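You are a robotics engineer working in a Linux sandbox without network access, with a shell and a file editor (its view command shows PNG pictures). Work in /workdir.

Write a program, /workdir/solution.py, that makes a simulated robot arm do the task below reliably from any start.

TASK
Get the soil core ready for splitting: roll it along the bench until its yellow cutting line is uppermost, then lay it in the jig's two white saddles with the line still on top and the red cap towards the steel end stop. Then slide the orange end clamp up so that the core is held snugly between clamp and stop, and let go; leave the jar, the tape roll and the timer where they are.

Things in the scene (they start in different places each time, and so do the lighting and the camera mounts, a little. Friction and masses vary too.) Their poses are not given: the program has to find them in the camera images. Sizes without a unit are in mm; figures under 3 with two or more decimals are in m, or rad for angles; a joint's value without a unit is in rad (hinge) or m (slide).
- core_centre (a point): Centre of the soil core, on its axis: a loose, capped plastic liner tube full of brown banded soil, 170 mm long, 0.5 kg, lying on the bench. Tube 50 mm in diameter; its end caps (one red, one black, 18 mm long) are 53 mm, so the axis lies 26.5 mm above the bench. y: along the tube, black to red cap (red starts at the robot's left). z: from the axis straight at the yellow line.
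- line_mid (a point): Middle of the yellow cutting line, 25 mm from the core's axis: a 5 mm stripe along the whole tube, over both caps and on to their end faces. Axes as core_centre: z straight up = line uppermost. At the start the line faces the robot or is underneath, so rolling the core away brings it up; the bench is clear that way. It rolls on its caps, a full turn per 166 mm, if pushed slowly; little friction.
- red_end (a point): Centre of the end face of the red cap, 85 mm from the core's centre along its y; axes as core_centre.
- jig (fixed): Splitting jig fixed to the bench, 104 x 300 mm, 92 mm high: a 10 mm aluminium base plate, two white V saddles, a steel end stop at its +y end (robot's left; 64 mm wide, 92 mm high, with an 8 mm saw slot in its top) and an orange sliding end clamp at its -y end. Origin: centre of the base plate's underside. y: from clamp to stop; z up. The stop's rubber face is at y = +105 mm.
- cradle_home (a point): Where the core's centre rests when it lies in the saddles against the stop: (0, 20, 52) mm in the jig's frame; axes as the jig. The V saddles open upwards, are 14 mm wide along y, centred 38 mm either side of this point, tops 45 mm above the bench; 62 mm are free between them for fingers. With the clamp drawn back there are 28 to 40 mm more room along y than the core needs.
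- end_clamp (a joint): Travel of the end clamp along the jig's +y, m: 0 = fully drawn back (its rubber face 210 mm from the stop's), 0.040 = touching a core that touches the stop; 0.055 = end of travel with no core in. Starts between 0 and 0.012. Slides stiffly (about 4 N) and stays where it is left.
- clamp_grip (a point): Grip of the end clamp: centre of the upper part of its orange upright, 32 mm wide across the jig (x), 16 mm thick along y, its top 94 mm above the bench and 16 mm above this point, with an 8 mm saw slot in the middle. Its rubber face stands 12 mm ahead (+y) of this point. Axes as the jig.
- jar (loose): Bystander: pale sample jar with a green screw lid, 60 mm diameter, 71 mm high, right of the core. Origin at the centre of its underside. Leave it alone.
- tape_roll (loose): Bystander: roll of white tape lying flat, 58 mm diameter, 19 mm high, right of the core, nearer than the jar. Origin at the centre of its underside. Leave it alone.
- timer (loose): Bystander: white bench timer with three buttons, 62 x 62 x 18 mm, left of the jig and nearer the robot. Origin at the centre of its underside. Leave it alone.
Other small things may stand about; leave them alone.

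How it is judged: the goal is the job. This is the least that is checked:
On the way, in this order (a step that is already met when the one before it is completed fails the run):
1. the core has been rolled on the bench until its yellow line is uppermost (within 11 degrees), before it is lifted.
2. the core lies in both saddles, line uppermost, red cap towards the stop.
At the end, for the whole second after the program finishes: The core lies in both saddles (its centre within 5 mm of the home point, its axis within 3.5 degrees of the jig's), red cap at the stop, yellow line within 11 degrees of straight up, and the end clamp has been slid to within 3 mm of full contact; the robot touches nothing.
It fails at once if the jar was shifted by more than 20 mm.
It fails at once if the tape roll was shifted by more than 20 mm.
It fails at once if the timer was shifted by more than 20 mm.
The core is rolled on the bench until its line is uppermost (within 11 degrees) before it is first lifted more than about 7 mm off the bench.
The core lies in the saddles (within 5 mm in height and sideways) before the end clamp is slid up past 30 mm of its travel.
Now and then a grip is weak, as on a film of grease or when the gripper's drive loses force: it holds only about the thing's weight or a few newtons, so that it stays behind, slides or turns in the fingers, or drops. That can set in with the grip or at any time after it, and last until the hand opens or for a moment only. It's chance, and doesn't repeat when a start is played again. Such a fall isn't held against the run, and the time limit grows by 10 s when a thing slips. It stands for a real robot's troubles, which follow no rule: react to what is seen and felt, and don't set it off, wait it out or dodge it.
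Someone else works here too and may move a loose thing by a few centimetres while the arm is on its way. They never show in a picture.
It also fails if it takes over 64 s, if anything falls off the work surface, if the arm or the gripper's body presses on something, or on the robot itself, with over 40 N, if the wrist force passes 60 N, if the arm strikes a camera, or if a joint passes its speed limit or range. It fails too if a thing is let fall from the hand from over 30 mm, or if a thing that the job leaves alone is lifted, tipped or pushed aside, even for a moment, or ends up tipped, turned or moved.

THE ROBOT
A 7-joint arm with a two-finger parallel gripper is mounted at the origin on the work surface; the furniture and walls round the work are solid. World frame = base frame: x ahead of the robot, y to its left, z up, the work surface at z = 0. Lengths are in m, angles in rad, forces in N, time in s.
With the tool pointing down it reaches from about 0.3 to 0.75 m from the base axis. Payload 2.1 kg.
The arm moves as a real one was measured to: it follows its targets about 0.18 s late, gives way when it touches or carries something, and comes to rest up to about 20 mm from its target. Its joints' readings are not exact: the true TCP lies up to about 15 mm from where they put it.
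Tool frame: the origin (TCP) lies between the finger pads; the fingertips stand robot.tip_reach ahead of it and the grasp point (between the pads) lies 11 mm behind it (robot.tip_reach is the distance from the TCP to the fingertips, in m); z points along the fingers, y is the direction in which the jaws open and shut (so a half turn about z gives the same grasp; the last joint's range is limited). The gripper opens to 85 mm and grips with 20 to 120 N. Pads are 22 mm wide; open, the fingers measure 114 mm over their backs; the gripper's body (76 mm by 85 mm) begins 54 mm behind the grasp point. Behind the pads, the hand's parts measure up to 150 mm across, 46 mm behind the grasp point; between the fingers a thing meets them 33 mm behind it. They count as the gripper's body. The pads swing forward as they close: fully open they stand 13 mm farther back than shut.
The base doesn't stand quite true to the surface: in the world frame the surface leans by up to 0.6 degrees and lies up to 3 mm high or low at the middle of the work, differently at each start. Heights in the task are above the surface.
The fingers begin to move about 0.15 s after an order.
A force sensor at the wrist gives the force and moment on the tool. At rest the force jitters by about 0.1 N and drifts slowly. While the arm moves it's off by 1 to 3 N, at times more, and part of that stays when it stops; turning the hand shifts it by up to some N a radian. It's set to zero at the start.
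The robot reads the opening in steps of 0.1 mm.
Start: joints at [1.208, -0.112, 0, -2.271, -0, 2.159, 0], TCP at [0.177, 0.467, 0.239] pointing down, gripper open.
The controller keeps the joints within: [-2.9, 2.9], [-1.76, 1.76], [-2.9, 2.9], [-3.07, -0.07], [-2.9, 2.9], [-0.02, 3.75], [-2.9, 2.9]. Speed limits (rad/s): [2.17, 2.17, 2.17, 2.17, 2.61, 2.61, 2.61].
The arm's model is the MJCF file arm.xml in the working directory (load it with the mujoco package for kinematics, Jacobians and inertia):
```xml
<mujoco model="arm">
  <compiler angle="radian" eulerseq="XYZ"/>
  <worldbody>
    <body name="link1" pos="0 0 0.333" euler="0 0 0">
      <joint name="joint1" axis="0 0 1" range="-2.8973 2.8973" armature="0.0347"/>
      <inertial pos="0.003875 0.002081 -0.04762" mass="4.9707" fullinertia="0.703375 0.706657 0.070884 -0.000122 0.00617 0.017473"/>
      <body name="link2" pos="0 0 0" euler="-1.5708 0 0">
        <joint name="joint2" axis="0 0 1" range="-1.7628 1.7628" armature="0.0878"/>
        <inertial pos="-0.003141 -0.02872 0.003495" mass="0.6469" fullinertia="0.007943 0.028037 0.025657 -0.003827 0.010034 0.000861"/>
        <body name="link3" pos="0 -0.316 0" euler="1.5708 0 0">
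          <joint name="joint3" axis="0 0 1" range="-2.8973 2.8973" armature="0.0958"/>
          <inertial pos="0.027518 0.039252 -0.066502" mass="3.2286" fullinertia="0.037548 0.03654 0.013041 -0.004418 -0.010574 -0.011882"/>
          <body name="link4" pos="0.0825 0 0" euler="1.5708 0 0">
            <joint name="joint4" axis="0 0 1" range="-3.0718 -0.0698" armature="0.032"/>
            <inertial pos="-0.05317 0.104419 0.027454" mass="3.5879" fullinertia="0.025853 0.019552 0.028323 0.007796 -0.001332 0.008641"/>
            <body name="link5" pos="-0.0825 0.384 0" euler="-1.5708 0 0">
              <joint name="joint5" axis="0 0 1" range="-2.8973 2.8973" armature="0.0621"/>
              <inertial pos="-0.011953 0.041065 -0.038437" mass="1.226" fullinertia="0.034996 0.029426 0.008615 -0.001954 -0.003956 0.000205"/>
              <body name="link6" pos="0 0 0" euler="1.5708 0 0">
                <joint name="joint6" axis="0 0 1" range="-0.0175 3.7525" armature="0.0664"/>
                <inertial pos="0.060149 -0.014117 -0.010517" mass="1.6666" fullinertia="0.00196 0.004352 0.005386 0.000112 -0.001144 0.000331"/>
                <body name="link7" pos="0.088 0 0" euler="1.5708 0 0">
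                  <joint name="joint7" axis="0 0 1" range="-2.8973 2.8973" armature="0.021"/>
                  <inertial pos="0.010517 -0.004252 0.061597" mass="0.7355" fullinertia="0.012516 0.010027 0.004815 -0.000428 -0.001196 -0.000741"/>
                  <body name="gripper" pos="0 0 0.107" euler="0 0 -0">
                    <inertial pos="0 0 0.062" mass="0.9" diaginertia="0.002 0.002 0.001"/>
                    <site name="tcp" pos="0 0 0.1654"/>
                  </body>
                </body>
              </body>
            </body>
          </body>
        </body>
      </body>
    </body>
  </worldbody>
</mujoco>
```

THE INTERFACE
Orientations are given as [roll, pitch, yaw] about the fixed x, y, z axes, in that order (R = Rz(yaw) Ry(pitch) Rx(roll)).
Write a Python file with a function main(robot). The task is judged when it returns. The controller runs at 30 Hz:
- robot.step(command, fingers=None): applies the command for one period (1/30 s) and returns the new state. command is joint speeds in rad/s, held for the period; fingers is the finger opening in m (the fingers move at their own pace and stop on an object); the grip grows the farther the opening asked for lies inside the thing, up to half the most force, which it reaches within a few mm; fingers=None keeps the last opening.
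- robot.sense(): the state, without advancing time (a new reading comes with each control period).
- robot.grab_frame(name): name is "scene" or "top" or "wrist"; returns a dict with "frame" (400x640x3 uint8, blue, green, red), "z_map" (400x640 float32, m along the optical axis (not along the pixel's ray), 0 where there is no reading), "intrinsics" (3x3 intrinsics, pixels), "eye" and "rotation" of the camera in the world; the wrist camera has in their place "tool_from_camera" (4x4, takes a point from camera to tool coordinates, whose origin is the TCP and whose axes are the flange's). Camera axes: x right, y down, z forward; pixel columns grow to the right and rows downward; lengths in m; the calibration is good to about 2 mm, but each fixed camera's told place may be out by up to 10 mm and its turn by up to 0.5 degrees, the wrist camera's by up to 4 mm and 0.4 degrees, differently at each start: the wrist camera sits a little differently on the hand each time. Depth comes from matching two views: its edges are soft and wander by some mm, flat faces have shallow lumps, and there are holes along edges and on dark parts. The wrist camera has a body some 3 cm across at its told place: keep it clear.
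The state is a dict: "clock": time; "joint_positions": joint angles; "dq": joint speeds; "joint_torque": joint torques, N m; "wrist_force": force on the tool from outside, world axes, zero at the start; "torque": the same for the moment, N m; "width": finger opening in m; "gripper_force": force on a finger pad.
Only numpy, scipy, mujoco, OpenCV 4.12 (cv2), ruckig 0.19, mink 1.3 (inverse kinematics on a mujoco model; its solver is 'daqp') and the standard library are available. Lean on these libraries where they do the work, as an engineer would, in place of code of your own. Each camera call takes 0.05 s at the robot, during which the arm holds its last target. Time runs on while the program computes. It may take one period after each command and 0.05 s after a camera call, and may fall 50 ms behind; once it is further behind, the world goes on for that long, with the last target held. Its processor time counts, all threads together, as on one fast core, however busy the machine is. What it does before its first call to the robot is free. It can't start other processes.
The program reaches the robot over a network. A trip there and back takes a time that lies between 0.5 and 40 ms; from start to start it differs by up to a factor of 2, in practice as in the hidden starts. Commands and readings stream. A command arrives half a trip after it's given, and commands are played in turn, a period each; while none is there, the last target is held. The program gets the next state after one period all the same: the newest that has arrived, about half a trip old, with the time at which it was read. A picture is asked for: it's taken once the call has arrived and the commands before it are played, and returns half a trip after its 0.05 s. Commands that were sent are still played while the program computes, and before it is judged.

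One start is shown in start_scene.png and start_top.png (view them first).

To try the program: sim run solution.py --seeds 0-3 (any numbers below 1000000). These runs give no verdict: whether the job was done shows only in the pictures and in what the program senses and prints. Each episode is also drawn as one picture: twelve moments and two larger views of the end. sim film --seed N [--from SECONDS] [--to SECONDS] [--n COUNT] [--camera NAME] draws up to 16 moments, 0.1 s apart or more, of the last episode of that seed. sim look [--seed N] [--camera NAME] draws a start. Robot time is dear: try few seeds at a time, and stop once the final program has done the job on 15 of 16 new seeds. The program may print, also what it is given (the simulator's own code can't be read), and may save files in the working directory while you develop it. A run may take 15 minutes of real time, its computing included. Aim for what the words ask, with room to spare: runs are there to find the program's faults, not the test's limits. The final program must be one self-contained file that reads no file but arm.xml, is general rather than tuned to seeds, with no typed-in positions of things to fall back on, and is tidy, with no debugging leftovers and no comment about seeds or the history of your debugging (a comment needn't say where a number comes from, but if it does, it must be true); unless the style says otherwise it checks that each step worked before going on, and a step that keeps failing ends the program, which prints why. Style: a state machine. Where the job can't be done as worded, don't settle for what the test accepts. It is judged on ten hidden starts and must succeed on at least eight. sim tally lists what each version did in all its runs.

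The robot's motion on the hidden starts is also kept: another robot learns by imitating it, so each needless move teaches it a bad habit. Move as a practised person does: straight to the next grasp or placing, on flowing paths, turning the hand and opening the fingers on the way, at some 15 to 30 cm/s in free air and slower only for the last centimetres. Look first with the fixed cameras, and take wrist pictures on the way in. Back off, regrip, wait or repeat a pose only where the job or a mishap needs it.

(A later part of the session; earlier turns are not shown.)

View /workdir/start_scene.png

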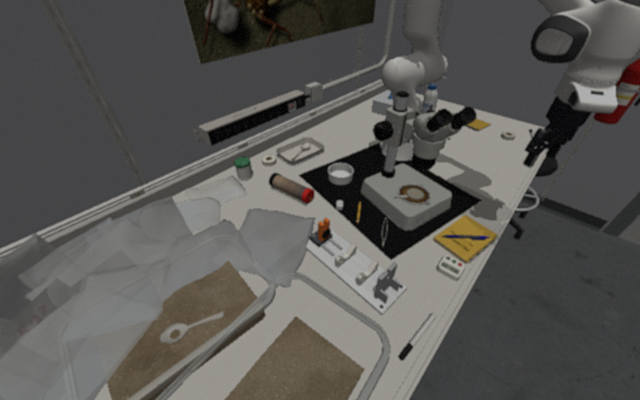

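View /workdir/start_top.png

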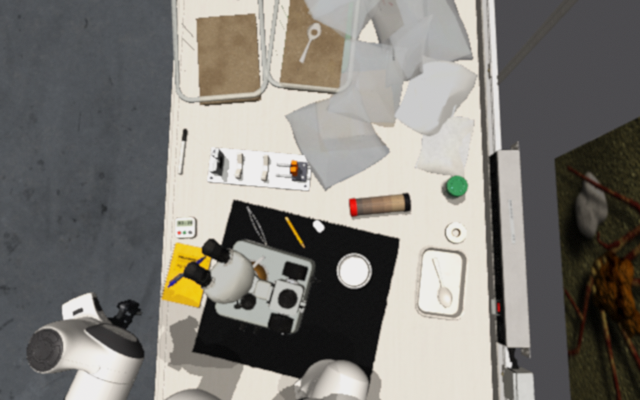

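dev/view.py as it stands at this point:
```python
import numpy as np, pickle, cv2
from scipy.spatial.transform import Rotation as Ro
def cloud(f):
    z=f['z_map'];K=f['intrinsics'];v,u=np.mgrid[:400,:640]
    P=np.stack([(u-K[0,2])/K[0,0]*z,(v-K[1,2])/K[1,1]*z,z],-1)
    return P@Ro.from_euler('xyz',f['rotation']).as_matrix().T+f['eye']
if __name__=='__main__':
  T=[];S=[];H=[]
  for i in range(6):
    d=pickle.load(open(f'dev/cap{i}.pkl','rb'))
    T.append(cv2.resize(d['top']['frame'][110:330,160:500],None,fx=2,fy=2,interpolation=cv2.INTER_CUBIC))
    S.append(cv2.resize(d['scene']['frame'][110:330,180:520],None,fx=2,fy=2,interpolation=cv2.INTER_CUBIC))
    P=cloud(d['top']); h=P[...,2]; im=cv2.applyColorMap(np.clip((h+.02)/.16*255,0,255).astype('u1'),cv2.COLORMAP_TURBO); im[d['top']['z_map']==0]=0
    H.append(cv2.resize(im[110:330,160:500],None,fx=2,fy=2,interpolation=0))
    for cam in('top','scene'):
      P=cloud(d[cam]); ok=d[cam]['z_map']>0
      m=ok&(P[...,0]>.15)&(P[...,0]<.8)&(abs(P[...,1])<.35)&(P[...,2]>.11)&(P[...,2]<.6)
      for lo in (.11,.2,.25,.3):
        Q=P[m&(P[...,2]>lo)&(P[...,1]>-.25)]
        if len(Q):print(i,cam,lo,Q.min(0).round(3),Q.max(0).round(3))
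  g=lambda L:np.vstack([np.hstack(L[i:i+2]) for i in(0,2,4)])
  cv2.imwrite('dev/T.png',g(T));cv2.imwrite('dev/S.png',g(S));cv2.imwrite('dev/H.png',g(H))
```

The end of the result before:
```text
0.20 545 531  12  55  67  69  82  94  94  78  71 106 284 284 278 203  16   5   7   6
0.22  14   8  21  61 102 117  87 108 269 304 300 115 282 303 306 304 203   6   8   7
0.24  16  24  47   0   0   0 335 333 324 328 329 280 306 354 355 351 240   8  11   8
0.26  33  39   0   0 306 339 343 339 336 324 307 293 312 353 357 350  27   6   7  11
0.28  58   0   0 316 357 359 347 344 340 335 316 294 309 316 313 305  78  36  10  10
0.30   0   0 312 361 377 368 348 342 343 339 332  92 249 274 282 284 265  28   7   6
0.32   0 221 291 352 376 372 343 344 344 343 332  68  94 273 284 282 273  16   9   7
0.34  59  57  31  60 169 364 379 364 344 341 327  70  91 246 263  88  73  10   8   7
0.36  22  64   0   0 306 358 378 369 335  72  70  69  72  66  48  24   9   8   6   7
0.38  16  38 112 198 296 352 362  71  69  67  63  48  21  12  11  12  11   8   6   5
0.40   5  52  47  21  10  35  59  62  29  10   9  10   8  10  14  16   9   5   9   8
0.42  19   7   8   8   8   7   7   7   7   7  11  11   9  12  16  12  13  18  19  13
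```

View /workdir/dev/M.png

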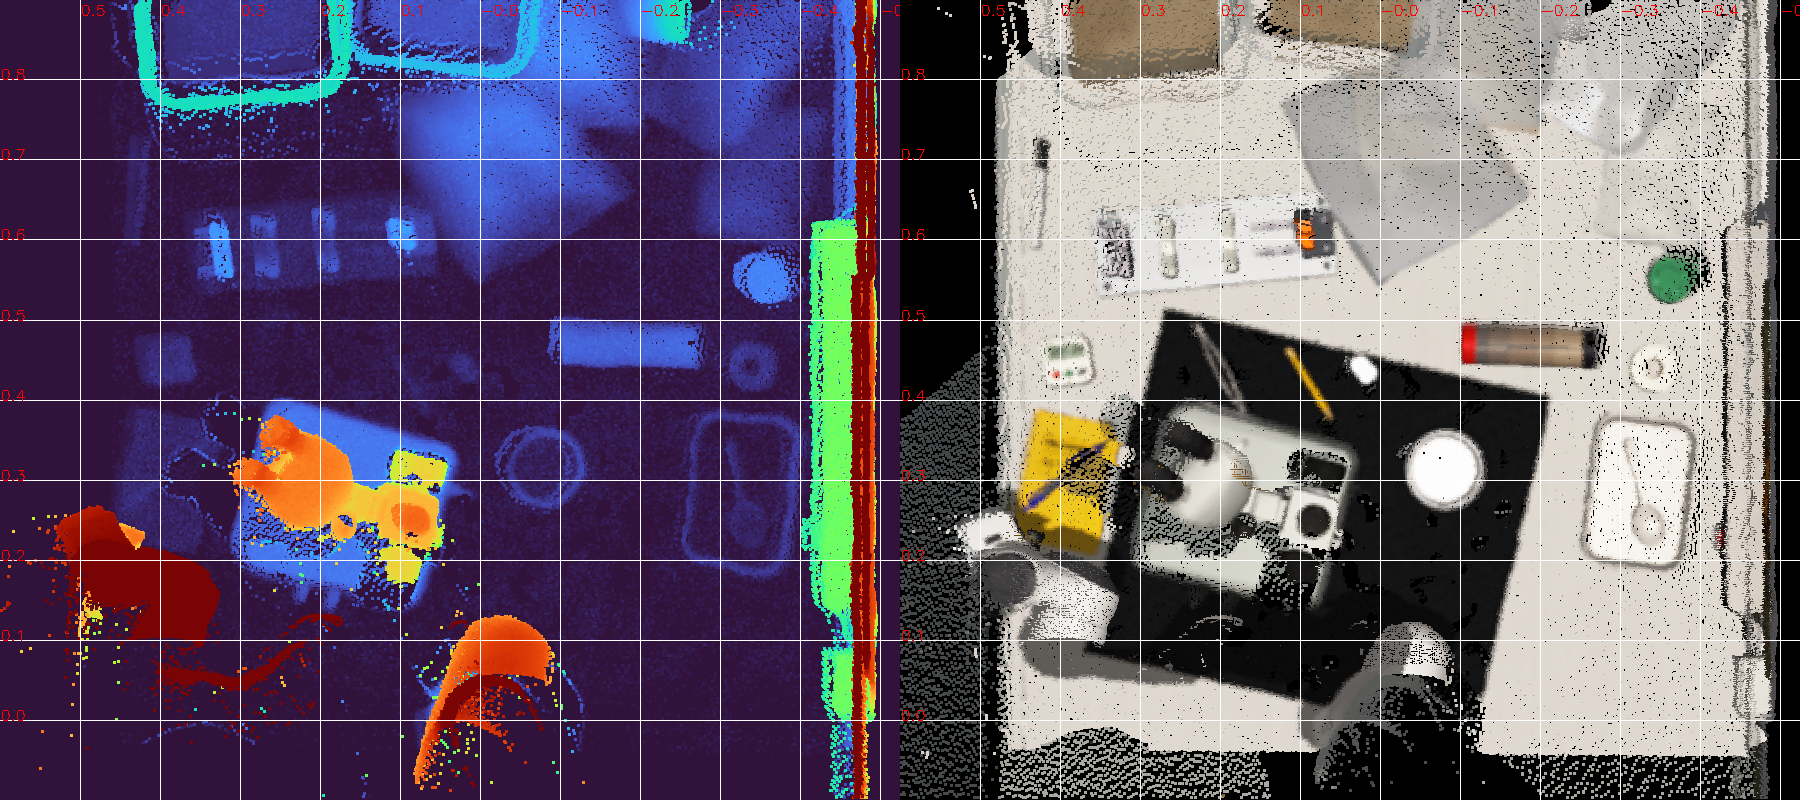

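```bash
cd /workdir; cat > dev/clear.py <<'E'
import numpy as np, pickle, mujoco,sys
sys.path.insert(0,'dev')
from view import cloud
from scipy.spatial import cKDTree
from scipy.spatial.transform import Rotation as Ro
m=mujoco.MjModel.from_xml_path('arm.xml');D=mujoco.MjData(m)
def fk(q):
    D.qpos[:]=q;mujoco.mj_kinematics(m,D);mujoco.mj_comPos(m,D);return D.site_xpos[0].copy(),D.site_xmat[0].reshape(3,3).copy()
def ik(p,yaw,q3):
    q=np.array([np.arctan2(p[1],p[0]),.4,q3,-2,0,2.4,np.arctan2(p[1],p[0])-yaw]);R=Ro.from_euler('xyz',[np.pi,0,yaw]).as_matrix()
    for _ in range(60):
        a,b=fk(q);J=np.zeros((6,7));mujoco.mj_jacSite(m,D,J[:3],J[3:],0);J[:,2]=0
        q+=.5*np.linalg.pinv(J)@np.r_[p-a,Ro.from_matrix(R@b.T).as_rotvec()]
    return q
S=[('link2',(0,0,.03),.065),('link2',(0,0,.07),.06),('link2',(0,-.12,0),.06),('link2',(0,-.17,0),.06),('link3',(0,0,-.06),.06),('link3',(0,0,-.1),.06),('link3',(.08,.06,0),.055),('link4',(0,0,.06),.055),('link4',(-.08,.095,0),.06),
('link5',(0,0,-.22),.06),('link5',(0,.04,-.18),.045),('link5',(0,.075,-.14),.035),('link5',(0,.085,-.1),.035),('link5',(0,.09,-.05),.04),('link5',(0,.075,0),.057),('link5',(0,.03,0),.057),('link6',(0,0,0),.058),('link6',(.088,.03,0),.055),('link6',(.088,-.01,0),.055),('link7',(0,0,.07),.05),('link7',(.04,.04,.085),.035),('gripper',(0,0,.04),.05),('gripper',(0,0,.1),.075),('gripper',(-.085,0,.03),.035)]
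d=pickle.load(open('dev/cap1.pkl','rb'))
P=np.vstack([cloud(d[c])[d[c]['z_map']>0] for c in('top','scene')])
az=np.arctan2(P[:,1],P[:,0]);r=np.hypot(P[:,0],P[:,1])
P=P[(P[:,2]>.13)&(P[:,2]<.42)&(r>.2)&(r<.9)&(az<.95)]
t=cKDTree(P);P=P[t.query_ball_point(P,.015,return_length=True)>12];T=cKDTree(P)
def clear(q):
    fk(q);o=[]
    for b,c,r in S:
        B=D.body(b);o.append((round(T.query(B.xpos+B.xmat.reshape(3,3)@c)[0]-r,3),b,c))
    return min(o)
if __name__=='__main__':
  for p in[(.6,.24,.04),(.57,.26,.04),(.6,.09,.08),(.47,-.17,.015),(.55,-.17,.015),(.58,.2,.2)]:
    for q3 in(-.4,0,.2,.4,.6):
        q=ik(np.array(p),np.pi/2,q3);print(p,q3,q.round(2),clear(q))
E
python dev/clear.py
```

```text
(0.6, 0.24, 0.04) -0.4 [ 0.75  0.64 -0.4  -1.83  0.35  2.39 -1.41] (0.028, 'link5', (0, 0.04, -0.18))
(0.6, 0.24, 0.04) 0 [ 0.38  0.59 -0.   -1.84 -0.    2.43 -1.19] (0.024, 'link5', (0, 0.085, -0.1))
(0.6, 0.24, 0.04) 0.2 [ 0.19  0.6   0.2  -1.83 -0.17  2.42 -1.08] (0.021, 'link5', (0, 0.085, -0.1))
(0.6, 0.24, 0.04) 0.4 [ 0.01  0.64  0.4  -1.83 -0.35  2.39 -0.97] (0.024, 'link5', (0, 0.085, -0.1))
(0.6, 0.24, 0.04) 0.6 [-0.17  0.7   0.6  -1.81 -0.54  2.35 -0.86] (0.032, 'link5', (0, 0.085, -0.1))
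(0.57, 0.26, 0.04) -0.4 [ 0.81  0.59 -0.4  -1.91  0.34  2.43 -1.36] (0.028, 'link5', (0, 0.04, -0.18))
(0.57, 0.26, 0.04) 0 [ 0.43  0.54 -0.   -1.92 -0.    2.47 -1.14] (0.011, 'link5', (0, 0.085, -0.1))
(0.57, 0.26, 0.04) 0.2 [ 0.24  0.55  0.2  -1.92 -0.17  2.46 -1.03] (0.002, 'link5', (0, 0.085, -0.1))
(0.57, 0.26, 0.04) 0.4 [ 0.05  0.59  0.4  -1.91 -0.34  2.43 -0.92] (-0.0, 'link5', (0, 0.09, -0.05))
(0.57, 0.26, 0.04) 0.6 [-0.14  0.65  0.6  -1.9  -0.52  2.39 -0.81] (0.002, 'link5', (0, 0.09, -0.05))
(0.6, 0.09, 0.08) -0.4 [ 0.53  0.46 -0.4  -2.    0.26  2.41 -1.59] (0.077, 'link5', (0, 0.085, -0.1))
(0.6, 0.09, 0.08) 0 [ 0.15  0.42 -0.   -2.   -0.    2.43 -1.42] (0.085, 'link5', (0, 0.09, -0.05))
(0.6, 0.09, 0.08) 0.2 [-0.04  0.43  0.2  -2.   -0.13  2.42 -1.34] (0.089, 'link5', (0, 0.09, -0.05))
(0.6, 0.09, 0.08) 0.4 [-0.24  0.46  0.4  -2.   -0.26  2.41 -1.25] (0.093, 'link5', (0, 0.09, -0.05))
(0.6, 0.09, 0.08) 0.6 [-0.42  0.5   0.6  -1.99 -0.41  2.38 -1.16] (0.098, 'link5', (0, 0.09, -0.05))
(0.47, -0.17, 0.015) -0.4 [ 0.09  0.36 -0.4  -2.38  0.33  2.7  -2.15] (0.103, 'link5', (0, 0.075, 0))
(0.47, -0.17, 0.015) 0 [-0.35  0.33  0.   -2.39 -0.    2.72 -1.92] (0.094, 'link5', (0, 0.075, 0))
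(0.47, -0.17, 0.015) 0.2 [-0.57  0.34  0.2  -2.39 -0.16  2.72 -1.8 ] (0.093, 'link5', (0, 0.075, 0))
(0.47, -0.17, 0.015) 0.4 [-0.79  0.36  0.4  -2.38 -0.33  2.7  -1.68] (0.087, 'link2', (0, 0, 0.07))
(0.47, -0.17, 0.015) 0.6 [-1.01  0.41  0.6  -2.37 -0.51  2.66 -1.55] (0.083, 'link2', (0, 0, 0.07))
(0.55, -0.17, 0.015) -0.4 [ 0.11  0.53 -0.4  -2.11  0.37  2.57 -2.12] (0.123, 'gripper', (-0.085, 0, 0.03))
(0.55, -0.17, 0.015) 0 [-0.3   0.48 -0.   -2.12 -0.    2.6  -1.87] (0.11, 'link2', (0, 0, 0.07))
(0.55, -0.17, 0.015) 0.2 [-0.51  0.49  0.2  -2.12 -0.18  2.59 -1.75] (0.098, 'link2', (0, 0, 0.07))
(0.55, -0.17, 0.015) 0.4 [-0.71  0.53  0.4  -2.11 -0.37  2.57 -1.62] (0.09, 'link2', (0, 0, 0.07))
(0.55, -0.17, 0.015) 0.6 [-0.91  0.59  0.6  -2.09 -0.57  2.52 -1.49] (0.084, 'link2', (0, 0, 0.07))
(0.58, 0.2, 0.2) -0.4 [ 0.7   0.28 -0.4  -1.9   0.13  2.15 -1.32] (0.094, 'link5', (0, 0.075, 0))
(0.58, 0.2, 0.2) 0 [ 0.33  0.26 -0.   -1.9  -0.    2.16 -1.24] (0.09, 'link5', (0, 0.075, 0))
(0.58, 0.2, 0.2) 0.2 [ 0.15  0.26  0.2  -1.9  -0.06  2.16 -1.2 ] (0.089, 'link5', (0, 0.075, 0))
(0.58, 0.2, 0.2) 0.4 [-0.04  0.28  0.4  -1.9  -0.13  2.15 -1.15] (0.087, 'link5', (0, 0.075, 0))
(0.58, 0.2, 0.2) 0.6 [-0.22  0.31  0.6  -1.9  -0.21  2.15 -1.1 ] (0.086, 'link5', (0, 0.075, 0))
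```

```bash
cd /workdir; cat > dev/c2.py <<'E'
from clear import *
for p in[(.6,.24,.04),(.57,.26,.04),(.58,.22,.04),(.62,.26,.04)]:
    print(p,[(q3,float(clear(ik(np.array(p),np.pi/2,q3))[0])) for q3 in(-1,-.8,-.6,-.4,-.2,0,.4,.8,1,1.2)])
for i in range(6):
    d=pickle.load(open(f'dev/cap{i}.pkl','rb'));P=cloud(d['top']).reshape(-1,3)
    m=(P[:,0]>.5)&(P[:,0]<.7)&(P[:,2]>.07)&(P[:,2]<.12)
    print(P[m&(P[:,1]>.25)&(P[:,1]<.42)].mean(0),P[m&(P[:,1]>.05)&(P[:,1]<.15)].mean(0))
E
PYTHONPATH=dev python dev/c2.py
```

```text
Traceback (most recent call last):
  File "/workdir/dev/c2.py", line 1, in <module>
    from clear import *
  File "/workdir/dev/clear.py", line 3, in <module>
    from view import cloud
  File "/workdir/dev/view.py", line 1, in <module>
    import numpy as np, pickle, cv2
ModuleNotFoundError: No module named 'cv2'
```

```bash
cd /workdir; echo $PYTHONPATH; python dev/c2.py
```

```text
(0.6, 0.24, 0.04) [(-1, -0.0), (-0.8, 0.016), (-0.6, 0.028), (-0.4, 0.028), (-0.2, 0.031), (0, 0.024), (0.4, 0.024), (0.8, 0.041), (1, 0.052), (1.2, -0.034)]
(0.57, 0.26, 0.04) [(-1, 0.006), (-0.8, 0.025), (-0.6, 0.031), (-0.4, 0.028), (-0.2, 0.022), (0, 0.011), (0.4, -0.0), (0.8, 0.011), (1, 0.025), (1.2, -0.037)]
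(0.58, 0.22, 0.04) [(-1, 0.007), (-0.8, 0.025), (-0.6, 0.025), (-0.4, 0.024), (-0.2, 0.017), (0, 0.012), (0.4, 0.016), (0.8, 0.034), (1, 0.044), (1.2, -0.042)]
(0.62, 0.26, 0.04) [(-1, -0.001), (-0.8, 0.01), (-0.6, 0.02), (-0.4, 0.032), (-0.2, 0.033), (0, 0.035), (0.4, 0.033), (0.8, 0.049), (1, 0.059), (1.2, 0.068)]
[0.6277485  0.31369142 0.08703005] [0.60882949 0.09228025 0.09019391]
[0.58387764 0.31836076 0.08244369] [0.60555079 0.09251069 0.08430409]
[0.62665079 0.33057807 0.08836896] [0.62810312 0.11343801 0.08826843]
[0.58892911 0.35295139 0.08052688] [0.59079272 0.12822521 0.08045885]
[0.57129507 0.33931673 0.0792117 ] [0.60199695 0.12506924 0.08142592]
[0.61587382 0.31799241 0.0807375 ] [0.57456718 0.1059567  0.08071869]
```

```bash
cd /workdir; cat > dev/rec.py <<'E'
import pickle,os,traceback,time
class Rec:
    def __init__(s,r): s.r=r;s.log=[];s.tip_reach=r.tip_reach;s.MotionError=r.MotionError
    def step(s,c,fingers=None):
        st=s.r.step(c,fingers=fingers);s.log.append(('step',list(c),fingers,st));return st
    def sense(s): return s.r.sense()
    def grab_frame(s,n):
        a=s.r.sense();f=s.r.grab_frame(n);s.log.append(('frame',n,f,a,s.r.sense()));return f
    def note(s,*a): s.log.append(('note',)+a)
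def run(main,robot,tag):
    r=Rec(robot)
    try: main(r)
    except Exception: traceback.print_exc()
    i=0
    while os.path.exists(f'/workdir/dev/{tag}{i}.pkl'): i+=1
    pickle.dump(r.log,open(f'/workdir/dev/{tag}{i}.pkl','wb'));print('saved',tag,i)
E
cat > dev/e1.py <<'E'
import sys;sys.path.insert(0,'/workdir/dev')
import rec,numpy as np,mujoco,mink,cv2
from collections import deque
from scipy.spatial.transform import Rotation as Ro
DT=1/30
m=mujoco.MjModel.from_xml_path('arm.xml');D=mujoco.MjData(m)
def fk(q):
    D.qpos[:]=q;mujoco.mj_kinematics(m,D);return D.site_xpos[0].copy(),D.site_xmat[0].reshape(3,3).copy()
def cloud(f):
    z=f['z_map'];K=f['intrinsics'];v,u=np.mgrid[:400,:640]
    P=np.stack([(u-K[0,2])/K[0,0]*z,(v-K[1,2])/K[1,1]*z,z],-1)
    return P@Ro.from_euler('xyz',f['rotation']).as_matrix().T+f['eye']
class Arm:
    def __init__(s,r):
        s.r=r;s.st=r.sense();s.q=s.st['joint_positions'].copy();p,R=fk(s.q)
        s.c=np.r_[p,np.arctan2(R[1,0],R[0,0]),0];s.w=np.hanning(17)[1:-1];s.w/=s.w.sum();s.h=deque([s.c.copy()]*15,15)
        s.cfg=mink.Configuration(m);s.cfg.update(s.q);s.ft=mink.FrameTask('tcp','site',1,1);s.pt=mink.PostureTask(m,[0,0,1,0,0,0,0]);s.f=None
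    def tick(s):
        s.h.append(s.c.copy());x=s.w@np.array(s.h)
        s.ft.set_target(mink.SE3.from_rotation_and_translation(mink.SO3.from_rpy_radians(np.pi,0,x[3]),x[:3]));s.pt.set_target(np.full(7,x[4]))
        for _ in range(2): s.cfg.integrate_inplace(mink.solve_ik(s.cfg,[s.ft,s.pt],DT,'daqp',1e-6),DT)
        v=np.clip((s.cfg.q-s.q)/DT,-1.5,1.5);s.q+=v*DT;s.st=s.r.step(v,s.f)
    def go(s,g,v,every=0):
        g=np.array(g,float);a=s.c.copy();n=int(max(np.linalg.norm(g[:3]-a[:3])/v,abs(g[3]-a[3]))/DT)+1
        for i in range(n):
            s.c=a+(g-a)*(i+1)/n;s.tick()
            if every and i%every==every-1: s.r.grab_frame('wrist')
    def wait(s,t):
        for _ in range(int(t/DT)): s.tick()
def prog(r):
    f=r.grab_frame('top');r.grab_frame('scene');P=cloud(f);h=cv2.cvtColor(f['frame'],cv2.COLOR_BGR2HSV)
    k=(P[...,0]>.4)&(P[...,0]<.53)&(P[...,1]<-.03)&(P[...,1]>-.29)&(P[...,2]>.035)&(P[...,2]<.07)
    Q=P[k][:,:2];c=Q.mean(0);a=np.linalg.svd(Q-c,full_matrices=False)[2][0];a*=np.sign(a[1]);yaw=np.arctan2(a[1],a[0]);print(c,yaw)
    A=Arm(r);Y=np.pi/2
    A.go([.47,.48,.24,1.3,-.15],.28);A.go([.6,.28,.2,Y,-.35],.28,10);A.go([.6,.2,.17,Y,-.35],.2);A.wait(1.2);r.grab_frame('wrist')
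    A.go([.58,.1,.17,Y,-.35],.25);A.wait(1.2);r.grab_frame('wrist')
    A.go([*c,.16,yaw,-.35],.25,10);A.wait(1.2);r.grab_frame('wrist')
    A.go([*c,.09,yaw,-.35],.2);A.wait(1.2);r.grab_frame('wrist');r.grab_frame('top');r.grab_frame('scene')
    for w in(.07,.05,.02,0): A.f=w;A.wait(.8);r.grab_frame('wrist')
    A.go([c[0]+.06,c[1],.09,yaw,-.35],.03);A.wait(1)
def main(robot): rec.run(prog,robot,'e1_')
E
sim run dev/e1.py --seeds 0-1; ls pics
```

```text
seed 0: ran (17.57 s)
  peaks (forces smoothed over 0.04 s; joint_speed as a share of its limit): {'wrist_N': 1.65, 'joint_speed': 0.35}
  printed:
    [ 0.49646829 -0.1801027 ] 1.3115874574067967
    saved e1_ 1
seed 1: ran (17.37 s)
  peaks (forces smoothed over 0.04 s; joint_speed as a share of its limit): {'wrist_N': 1.66, 'joint_speed': 0.35}
  printed:
    [ 0.48296427 -0.1253038 ] 1.7138936494301704
    saved e1_ 0
seed 0 drawn, picture: /workdir/pics/film_8_0.png
seed 1 drawn, picture: /workdir/pics/film_8_1.png
2 run
film_8_0.png
film_8_1.png
```

```bash
cd /workdir; cat > dev/a1.py <<'E'
import sys,pickle,numpy as np,cv2
from e1 import fk
np.set_printoptions(precision=4,suppress=True,linewidth=170)
L=pickle.load(open('dev/e1_1.pkl','rb'))
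F=[e for e in L if e[0]=='frame' and e[1]=='wrist']
print(len(F))
for e in F: print(e[3]['clock'],e[4]['clock'],fk(e[4]['joint_positions'])[0],e[4]['width'])
I=[e[2]['frame'] for e in F][:12]
while len(I)<12:I.append(I[0]*0)
cv2.imwrite('dev/W.png',np.vstack([np.hstack(I[i:i+3]) for i in range(0,12,3)]))
q=L[0][4]['joint_positions'].copy();n=0
for e in L:
    if e[0]=='step':
        q+=np.array(e[1])/30;s=e[3];n+=1
        if n%8==0: print(round(s['clock'],3),fk(q)[0],(fk(s['joint_positions'])[0]-fk(q)[0])*1e3,((s['joint_positions']-q)*1e3).round(1),s['wrist_force'].round(1),round(s['width'],4),round(s['gripper_force'],1))
E
python dev/a1.py
```

View /workdir/dev/W.png

View /workdir/pics/film_8_0.png

```text
13
1.5 1.55 [0.4525 0.4646 0.2368] 0.08538699999999999
1.8833 1.9417 [0.5175 0.4081 0.2236] 0.08538699999999999
3.775 3.825 [0.6033 0.1992 0.1659] 0.08538699999999999
5.4583 5.5083 [0.5819 0.1023 0.166 ] 0.08538699999999999
5.8417 5.8917 [0.5807 0.0988 0.1646] 0.08538699999999999
6.225 6.275 [0.5661 0.0333 0.161 ] 0.08538699999999999
6.6083 6.6583 [ 0.5409 -0.047   0.1598] 0.08538699999999999
8.0583 8.1083 [ 0.4984 -0.1797  0.1555] 0.08538699999999999
9.675 9.7333 [ 0.4915 -0.18    0.0866] 0.08538699999999999
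10.6333 10.6833 [ 0.4915 -0.18    0.0866] 0.07003999999999999
11.4833 11.5333 [ 0.4915 -0.18    0.0866] 0.049955
12.3333 12.3833 [ 0.4915 -0.18    0.0866] 0.019982
13.1833 13.2417 [ 0.4915 -0.18    0.0866] 0.0
0.367 [0.1932 0.4676 0.2369] [-15.8823  -0.7344  -0.1799] [ 20.6 -15.2   8.1 -16.6   0.9  -3.8  33.3] [-0.4  0.2  0.1] 0.0854 0.0
0.633 [0.2596 0.4706 0.2377] [-58.4262  -7.5907  -0.6206] [  65.1  -91.7   28.8 -109.5    0.1   14.9  120.2] [-2.3  1.1 -0.9] 0.0854 0.0
0.9 [0.3328 0.4739 0.2385] [-56.0614  -9.8127   0.2927] [  51.2 -122.1   25.9 -157.4  -10.9   49.6  114.7] [-1.  -1.2 -0.3] 0.0854 0.0
1.167 [0.406  0.4771 0.2393] [-53.6409 -10.1933  -1.7451] [  43.8 -135.7   26.  -194.5  -33.5   79.   113.8] [ 0.4 -0.3 -0.9] 0.0854 0.0
1.433 [0.4719 0.4663 0.2372] [-48.6314   2.3587   1.3186] [  41.1 -115.8   32.4 -167.3  -41.7   70.9  126.7] [ 0.3 -0.6 -0.3] 0.0854 0.0
1.75 [0.515  0.4108 0.2262] [-26.448   32.8876   2.3805] [ 34.   -8.6  41.4  -5.3 -35.1  10.5 154.9] [-0.8  2.2 -0.4] 0.0854 0.0
2.075 [0.555  0.3492 0.2138] [-19.37    31.4312   7.0211] [ 28.   -3.3  37.6  18.7 -35.6 -19.4 146.1] [-1.1 -0.3 -0.2] 0.0854 0.0
2.342 [0.5913 0.2888 0.201 ] [-25.032   39.2775  11.0516] [ 41.  -18.7  39.8  10.4 -41.9 -32.1 162.1] [-1.6  1.7  0.1] 0.0854 0.0
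2.608 [0.6    0.237  0.1839] [-3.0092 30.5368 12.6377] [ 34.2  21.6   9.7  70.4 -19.1 -58.7  88.1] [-2.1 -0.8 -0.5] 0.0854 0.0
2.875 [0.6    0.2026 0.171 ] [ 5.4376 18.709   3.1376] [ 23.3  40.6   0.9  71.6 -15.2 -46.2  57.2] [-2.  -1.  -0.3] 0.0854 0.0
3.142 [0.6  0.2  0.17] [ 4.2623 -0.5887 -6.4462] [ -0.3  32.8   0.4  34.1 -15.2 -19.8  28.8] [-2.4 -0.7 -0.4] 0.0854 0.0
3.408 [0.6  0.2  0.17] [ 3.5375 -0.6891 -4.069 ] [ -0.2  25.5   0.4  29.3 -15.2 -19.2  28.4] [-3.   0.   0.2] 0.0854 0.0
3.675 [0.6  0.2  0.17] [ 3.3364 -0.7699 -4.0678] [ -0.2  25.    0.4  28.7 -15.2 -19.2  28.4] [-2.9  0.2 -0.1] 0.0854 0.0
3.992 [0.5993 0.1967 0.17  ] [ 3.9063  2.4548 -4.1617] [  3.6  29.9   0.4  35.6 -13.5 -21.8  32.1] [-2.7  0.3  0. ] 0.0854 0.0
4.258 [0.5908 0.1538 0.17  ] [10.1679 38.6283 -5.5103] [ 50.5  78.9  -0.2 101.6   7.7 -42.8  71. ] [-2.2  0.8  0.8] 0.0854 0.0
4.525 [0.5811 0.1057 0.17  ] [13.666  34.5468 -6.6547] [ 47.7  80.2  -3.5  96.6  26.  -39.   58. ] [-1.5  1.1 -0.9] 0.0854 0.0
4.792 [0.58 0.1  0.17] [ 5.1004  0.7984 -3.7727] [ -0.9  32.   -4.3  36.9  18.6 -25.   13.2] [-2.8 -1.4 -0. ] 0.0854 0.0
5.058 [0.58 0.1  0.17] [ 2.1443  1.9594 -3.7275] [  0.4  23.6  -2.5  25.6  17.5 -20.8  12.4] [-2.6 -0.  -0.1] 0.0854 0.0
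5.325 [0.58 0.1  0.17] [ 1.9378  2.2925 -4.0003] [  0.8  23.6  -2.1  24.8  17.5 -20.1  12.4] [-2.6 -0.   0.2] 0.0854 0.0
5.642 [0.5795 0.0983 0.1699] [ 2.443   3.9564 -3.9387] [  3.2  25.7  -2.1  27.9  18.3 -21.2  13. ] [-2.6  0.   0.2] 0.0854 0.0
5.958 [0.5683 0.0609 0.1686] [10.9615 32.089  -4.9547] [ 48.2  62.1  -2.1  73.7  27.5 -33.7  28.6] [-1.5  0.7  0.6] 0.0854 0.0
6.225 [ 0.5498 -0.0011  0.1664] [19.3582 47.2109 -5.0765] [ 80.5  80.7  -2.6  95.8  30.4 -40.1  45. ] [-3.2 -1.1  0.8] 0.0854 0.0
6.542 [ 0.5313 -0.0634  0.1642] [17.5772 40.9921 -3.4219] [ 78.7  58.7  -4.1  69.5  25.7 -34.7  45.1] [-3.  -0.8  0.4] 0.0854 0.0
6.858 [ 0.5127 -0.1256  0.1619] [15.4135 38.8993 -3.6048] [ 79.6  39.6  -4.3  43.9  19.5 -27.2  49.7] [-0.3 -0.   1.7] 0.0854 0.0
7.125 [ 0.4982 -0.1743  0.1602] [12.452  31.055  -3.9315] [ 65.7  26.4  -4.3  26.2  14.3 -21.3  45.9] [-1.7  0.7  1.8] 0.0854 0.0
7.392 [ 0.4965 -0.1801  0.16  ] [ 1.825   0.217  -4.5003] [  4.3  25.   -4.3  22.7  13.7 -19.3  12.3] [-1.3 -0.6  1.2] 0.0854 0.0
7.658 [ 0.4965 -0.1801  0.16  ] [ 1.8739  0.3869 -4.5395] [  3.   25.   -2.6  22.7  13.6 -19.3  12. ] [-0.5  0.4  0.1] 0.0854 0.0
7.925 [ 0.4965 -0.1801  0.16  ] [ 1.8867  0.4198 -4.5398] [  3.   25.   -2.5  22.7  13.6 -19.3  12. ] [-0.4  0.4  0.2] 0.0854 0.0
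8.242 [ 0.4965 -0.1801  0.1586] [ 1.8863  0.4193 -3.1829] [  2.9  22.5  -2.5  23.7  12.4 -22.6  12.9] [-0.4  0.4  0.2] 0.0854 0.0
8.508 [ 0.4965 -0.1801  0.128 ] [ 0.7689  0.5596 23.8489] [  1.4 -35.4  -2.3  31.9 -21.1 -79.3  36.3] [-0.7  1.3  0.9] 0.0854 0.0
8.775 [ 0.4965 -0.1801  0.0927] [-3.3206  0.7616 26.9432] [ -3.1 -63.2  -0.3   4.5 -49.6 -69.1  50.6] [1.4 0.  0.2] 0.0854 0.0
9.042 [ 0.4965 -0.1801  0.09  ] [-5.1083  0.1897 -2.0039] [ -0.3   0.6   1.1  -1.2 -24.9 -14.2  33.6] [-1.1 -0.3 -0.3] 0.0854 0.0
9.308 [ 0.4965 -0.1801  0.09  ] [-5.0161  0.1279 -3.4429] [  0.2   4.1   1.1  -1.2 -23.9 -10.9  33.3] [-0.8 -0.   0.2] 0.0854 0.0
9.575 [ 0.4965 -0.1801  0.09  ] [-4.9902  0.1191 -3.4334] [  0.2   4.1   1.1  -1.2 -23.9 -10.8  33.3] [-0.7  0.1  0.2] 0.0854 0.0
10.0 [ 0.4965 -0.1801  0.09  ] [-4.9901  0.1186 -3.4355] [  0.2   4.1   1.1  -1.2 -23.9 -10.8  33.3] [-0.7  0.1  0.1] 0.084 0.0
10.267 [ 0.4965 -0.1801  0.09  ] [-4.9729  0.1137 -3.4306] [  0.2   4.1   1.1  -1.2 -23.9 -10.7  33.3] [-0.8  0.1  0.1] 0.07 0.0
10.533 [ 0.4965 -0.1801  0.09  ] [-4.9727  0.1121 -3.4286] [  0.2   4.1   1.1  -1.2 -23.9 -10.7  33.3] [-0.6  0.1  0.2] 0.07 0.0
10.85 [ 0.4965 -0.1801  0.09  ] [-4.9723  0.1151 -3.4305] [  0.2   4.1   1.2  -1.2 -23.9 -10.7  33.3] [-0.7 -0.   0.1] 0.0686 0.0
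11.117 [ 0.4965 -0.1801  0.09  ] [-4.9701  0.1086 -3.4261] [  0.2   4.1   1.1  -1.2 -23.9 -10.7  33.3] [-0.9  0.   0.2] 0.05 0.0
11.383 [ 0.4965 -0.1801  0.09  ] [-4.9729  0.1122 -3.4307] [  0.2   4.1   1.2  -1.2 -23.9 -10.7  33.3] [-0.8  0.   0.2] 0.05 0.0
11.7 [ 0.4965 -0.1801  0.09  ] [-4.9728  0.1122 -3.4296] [  0.2   4.1   1.1  -1.2 -23.9 -10.7  33.3] [-0.7  0.   0.1] 0.0486 0.0
11.967 [ 0.4965 -0.1801  0.09  ] [-4.9718  0.1139 -3.4299] [  0.2   4.1   1.1  -1.2 -23.9 -10.7  33.3] [-0.7  0.1  0.1] 0.02 0.0
12.233 [ 0.4965 -0.1801  0.09  ] [-4.9691  0.113  -3.4263] [  0.2   4.1   1.1  -1.2 -23.9 -10.7  33.3] [-0.7  0.1  0.2] 0.02 0.0
12.55 [ 0.4965 -0.1801  0.09  ] [-4.9698  0.1128 -3.428 ] [  0.2   4.1   1.1  -1.2 -23.9 -10.7  33.3] [-0.7  0.1  0.2] 0.0186 0.0
12.817 [ 0.4965 -0.1801  0.09  ] [-4.969   0.1123 -3.4264] [  0.2   4.1   1.1  -1.2 -23.9 -10.7  33.3] [-0.7  0.1  0. ] 0.0 0.0
13.083 [ 0.4965 -0.1801  0.09  ] [-4.9707  0.1143 -3.4286] [  0.2   4.1   1.2  -1.2 -23.9 -10.7  33.3] [-0.7  0.1  0.2] 0.0 0.0
13.408 [ 0.4969 -0.1801  0.09  ] [-5.3892  0.1144 -3.4303] [ -0.    3.1   1.2  -2.6 -24.3 -10.2  33.3] [-0.7  0.   0.1] 0.0 0.0
13.675 [ 0.5024 -0.1801  0.09  ] [-10.6924   0.3495  -3.3871] [ -2.7  -9.9   1.2 -21.1 -28.6  -3.4  33.1] [-0.7  0.1  0.1] 0.0 0.0
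13.942 [ 0.5102 -0.1801  0.09  ] [-13.6451   1.5029  -0.5083] [ -3.  -28.4   1.1 -40.1 -30.7   6.5  33. ] [-1.6  0.1  0.2] 0.0 0.0
14.208 [ 0.5181 -0.1801  0.09  ] [-13.3354   1.6384   1.2927] [ -2.2 -36.3   1.2 -48.4 -30.9  16.6  33.1] [-0.5  0.2  0.4] 0.0 0.0
14.475 [ 0.526  -0.1801  0.09  ] [-12.4176   0.9293   0.3276] [ -1.5 -34.3   1.2 -51.1 -30.4  27.   32.9] [-0.7  0.2  0.3] 0.0 0.0
14.742 [ 0.5338 -0.1801  0.09  ] [-11.9266   0.5954  -0.0925] [ -1.  -33.4   1.5 -52.5 -30.1  32.1  32.9] [-1.  -0.  -0.1] 0.0 0.0
15.008 [ 0.5417 -0.1801  0.09  ] [-11.9242   0.5304   0.0885] [ -0.8 -33.9   1.6 -53.  -29.9  32.2  32.6] [-1.1 -0.2 -0.2] 0.0 0.0
15.275 [ 0.5496 -0.1801  0.09  ] [-11.9552   0.4951   0.096 ] [ -0.5 -34.1   1.8 -53.6 -29.6  32.5  32.4] [-0.7  0.2 -0.1] 0.0 0.0
15.542 [ 0.5557 -0.1801  0.09  ] [-10.357    0.4455   0.0353] [  0.2 -30.2   2.  -48.1 -27.9  30.5  32.1] [-1.  -0.3 -0. ] 0.0 0.0
15.808 [ 0.5565 -0.1801  0.09  ] [-6.1846  0.1722 -0.4511] [  1.3 -18.8   2.1 -32.4 -24.8  25.   32.1] [-0.5  0.3  0.1] 0.0 0.0
16.075 [ 0.5565 -0.1801  0.09  ] [-5.611   0.0007 -0.7086] [  1.3 -16.6   2.  -29.9 -24.5  24.2  32.1] [-0.8  0.4  0.2] 0.0 0.0
```

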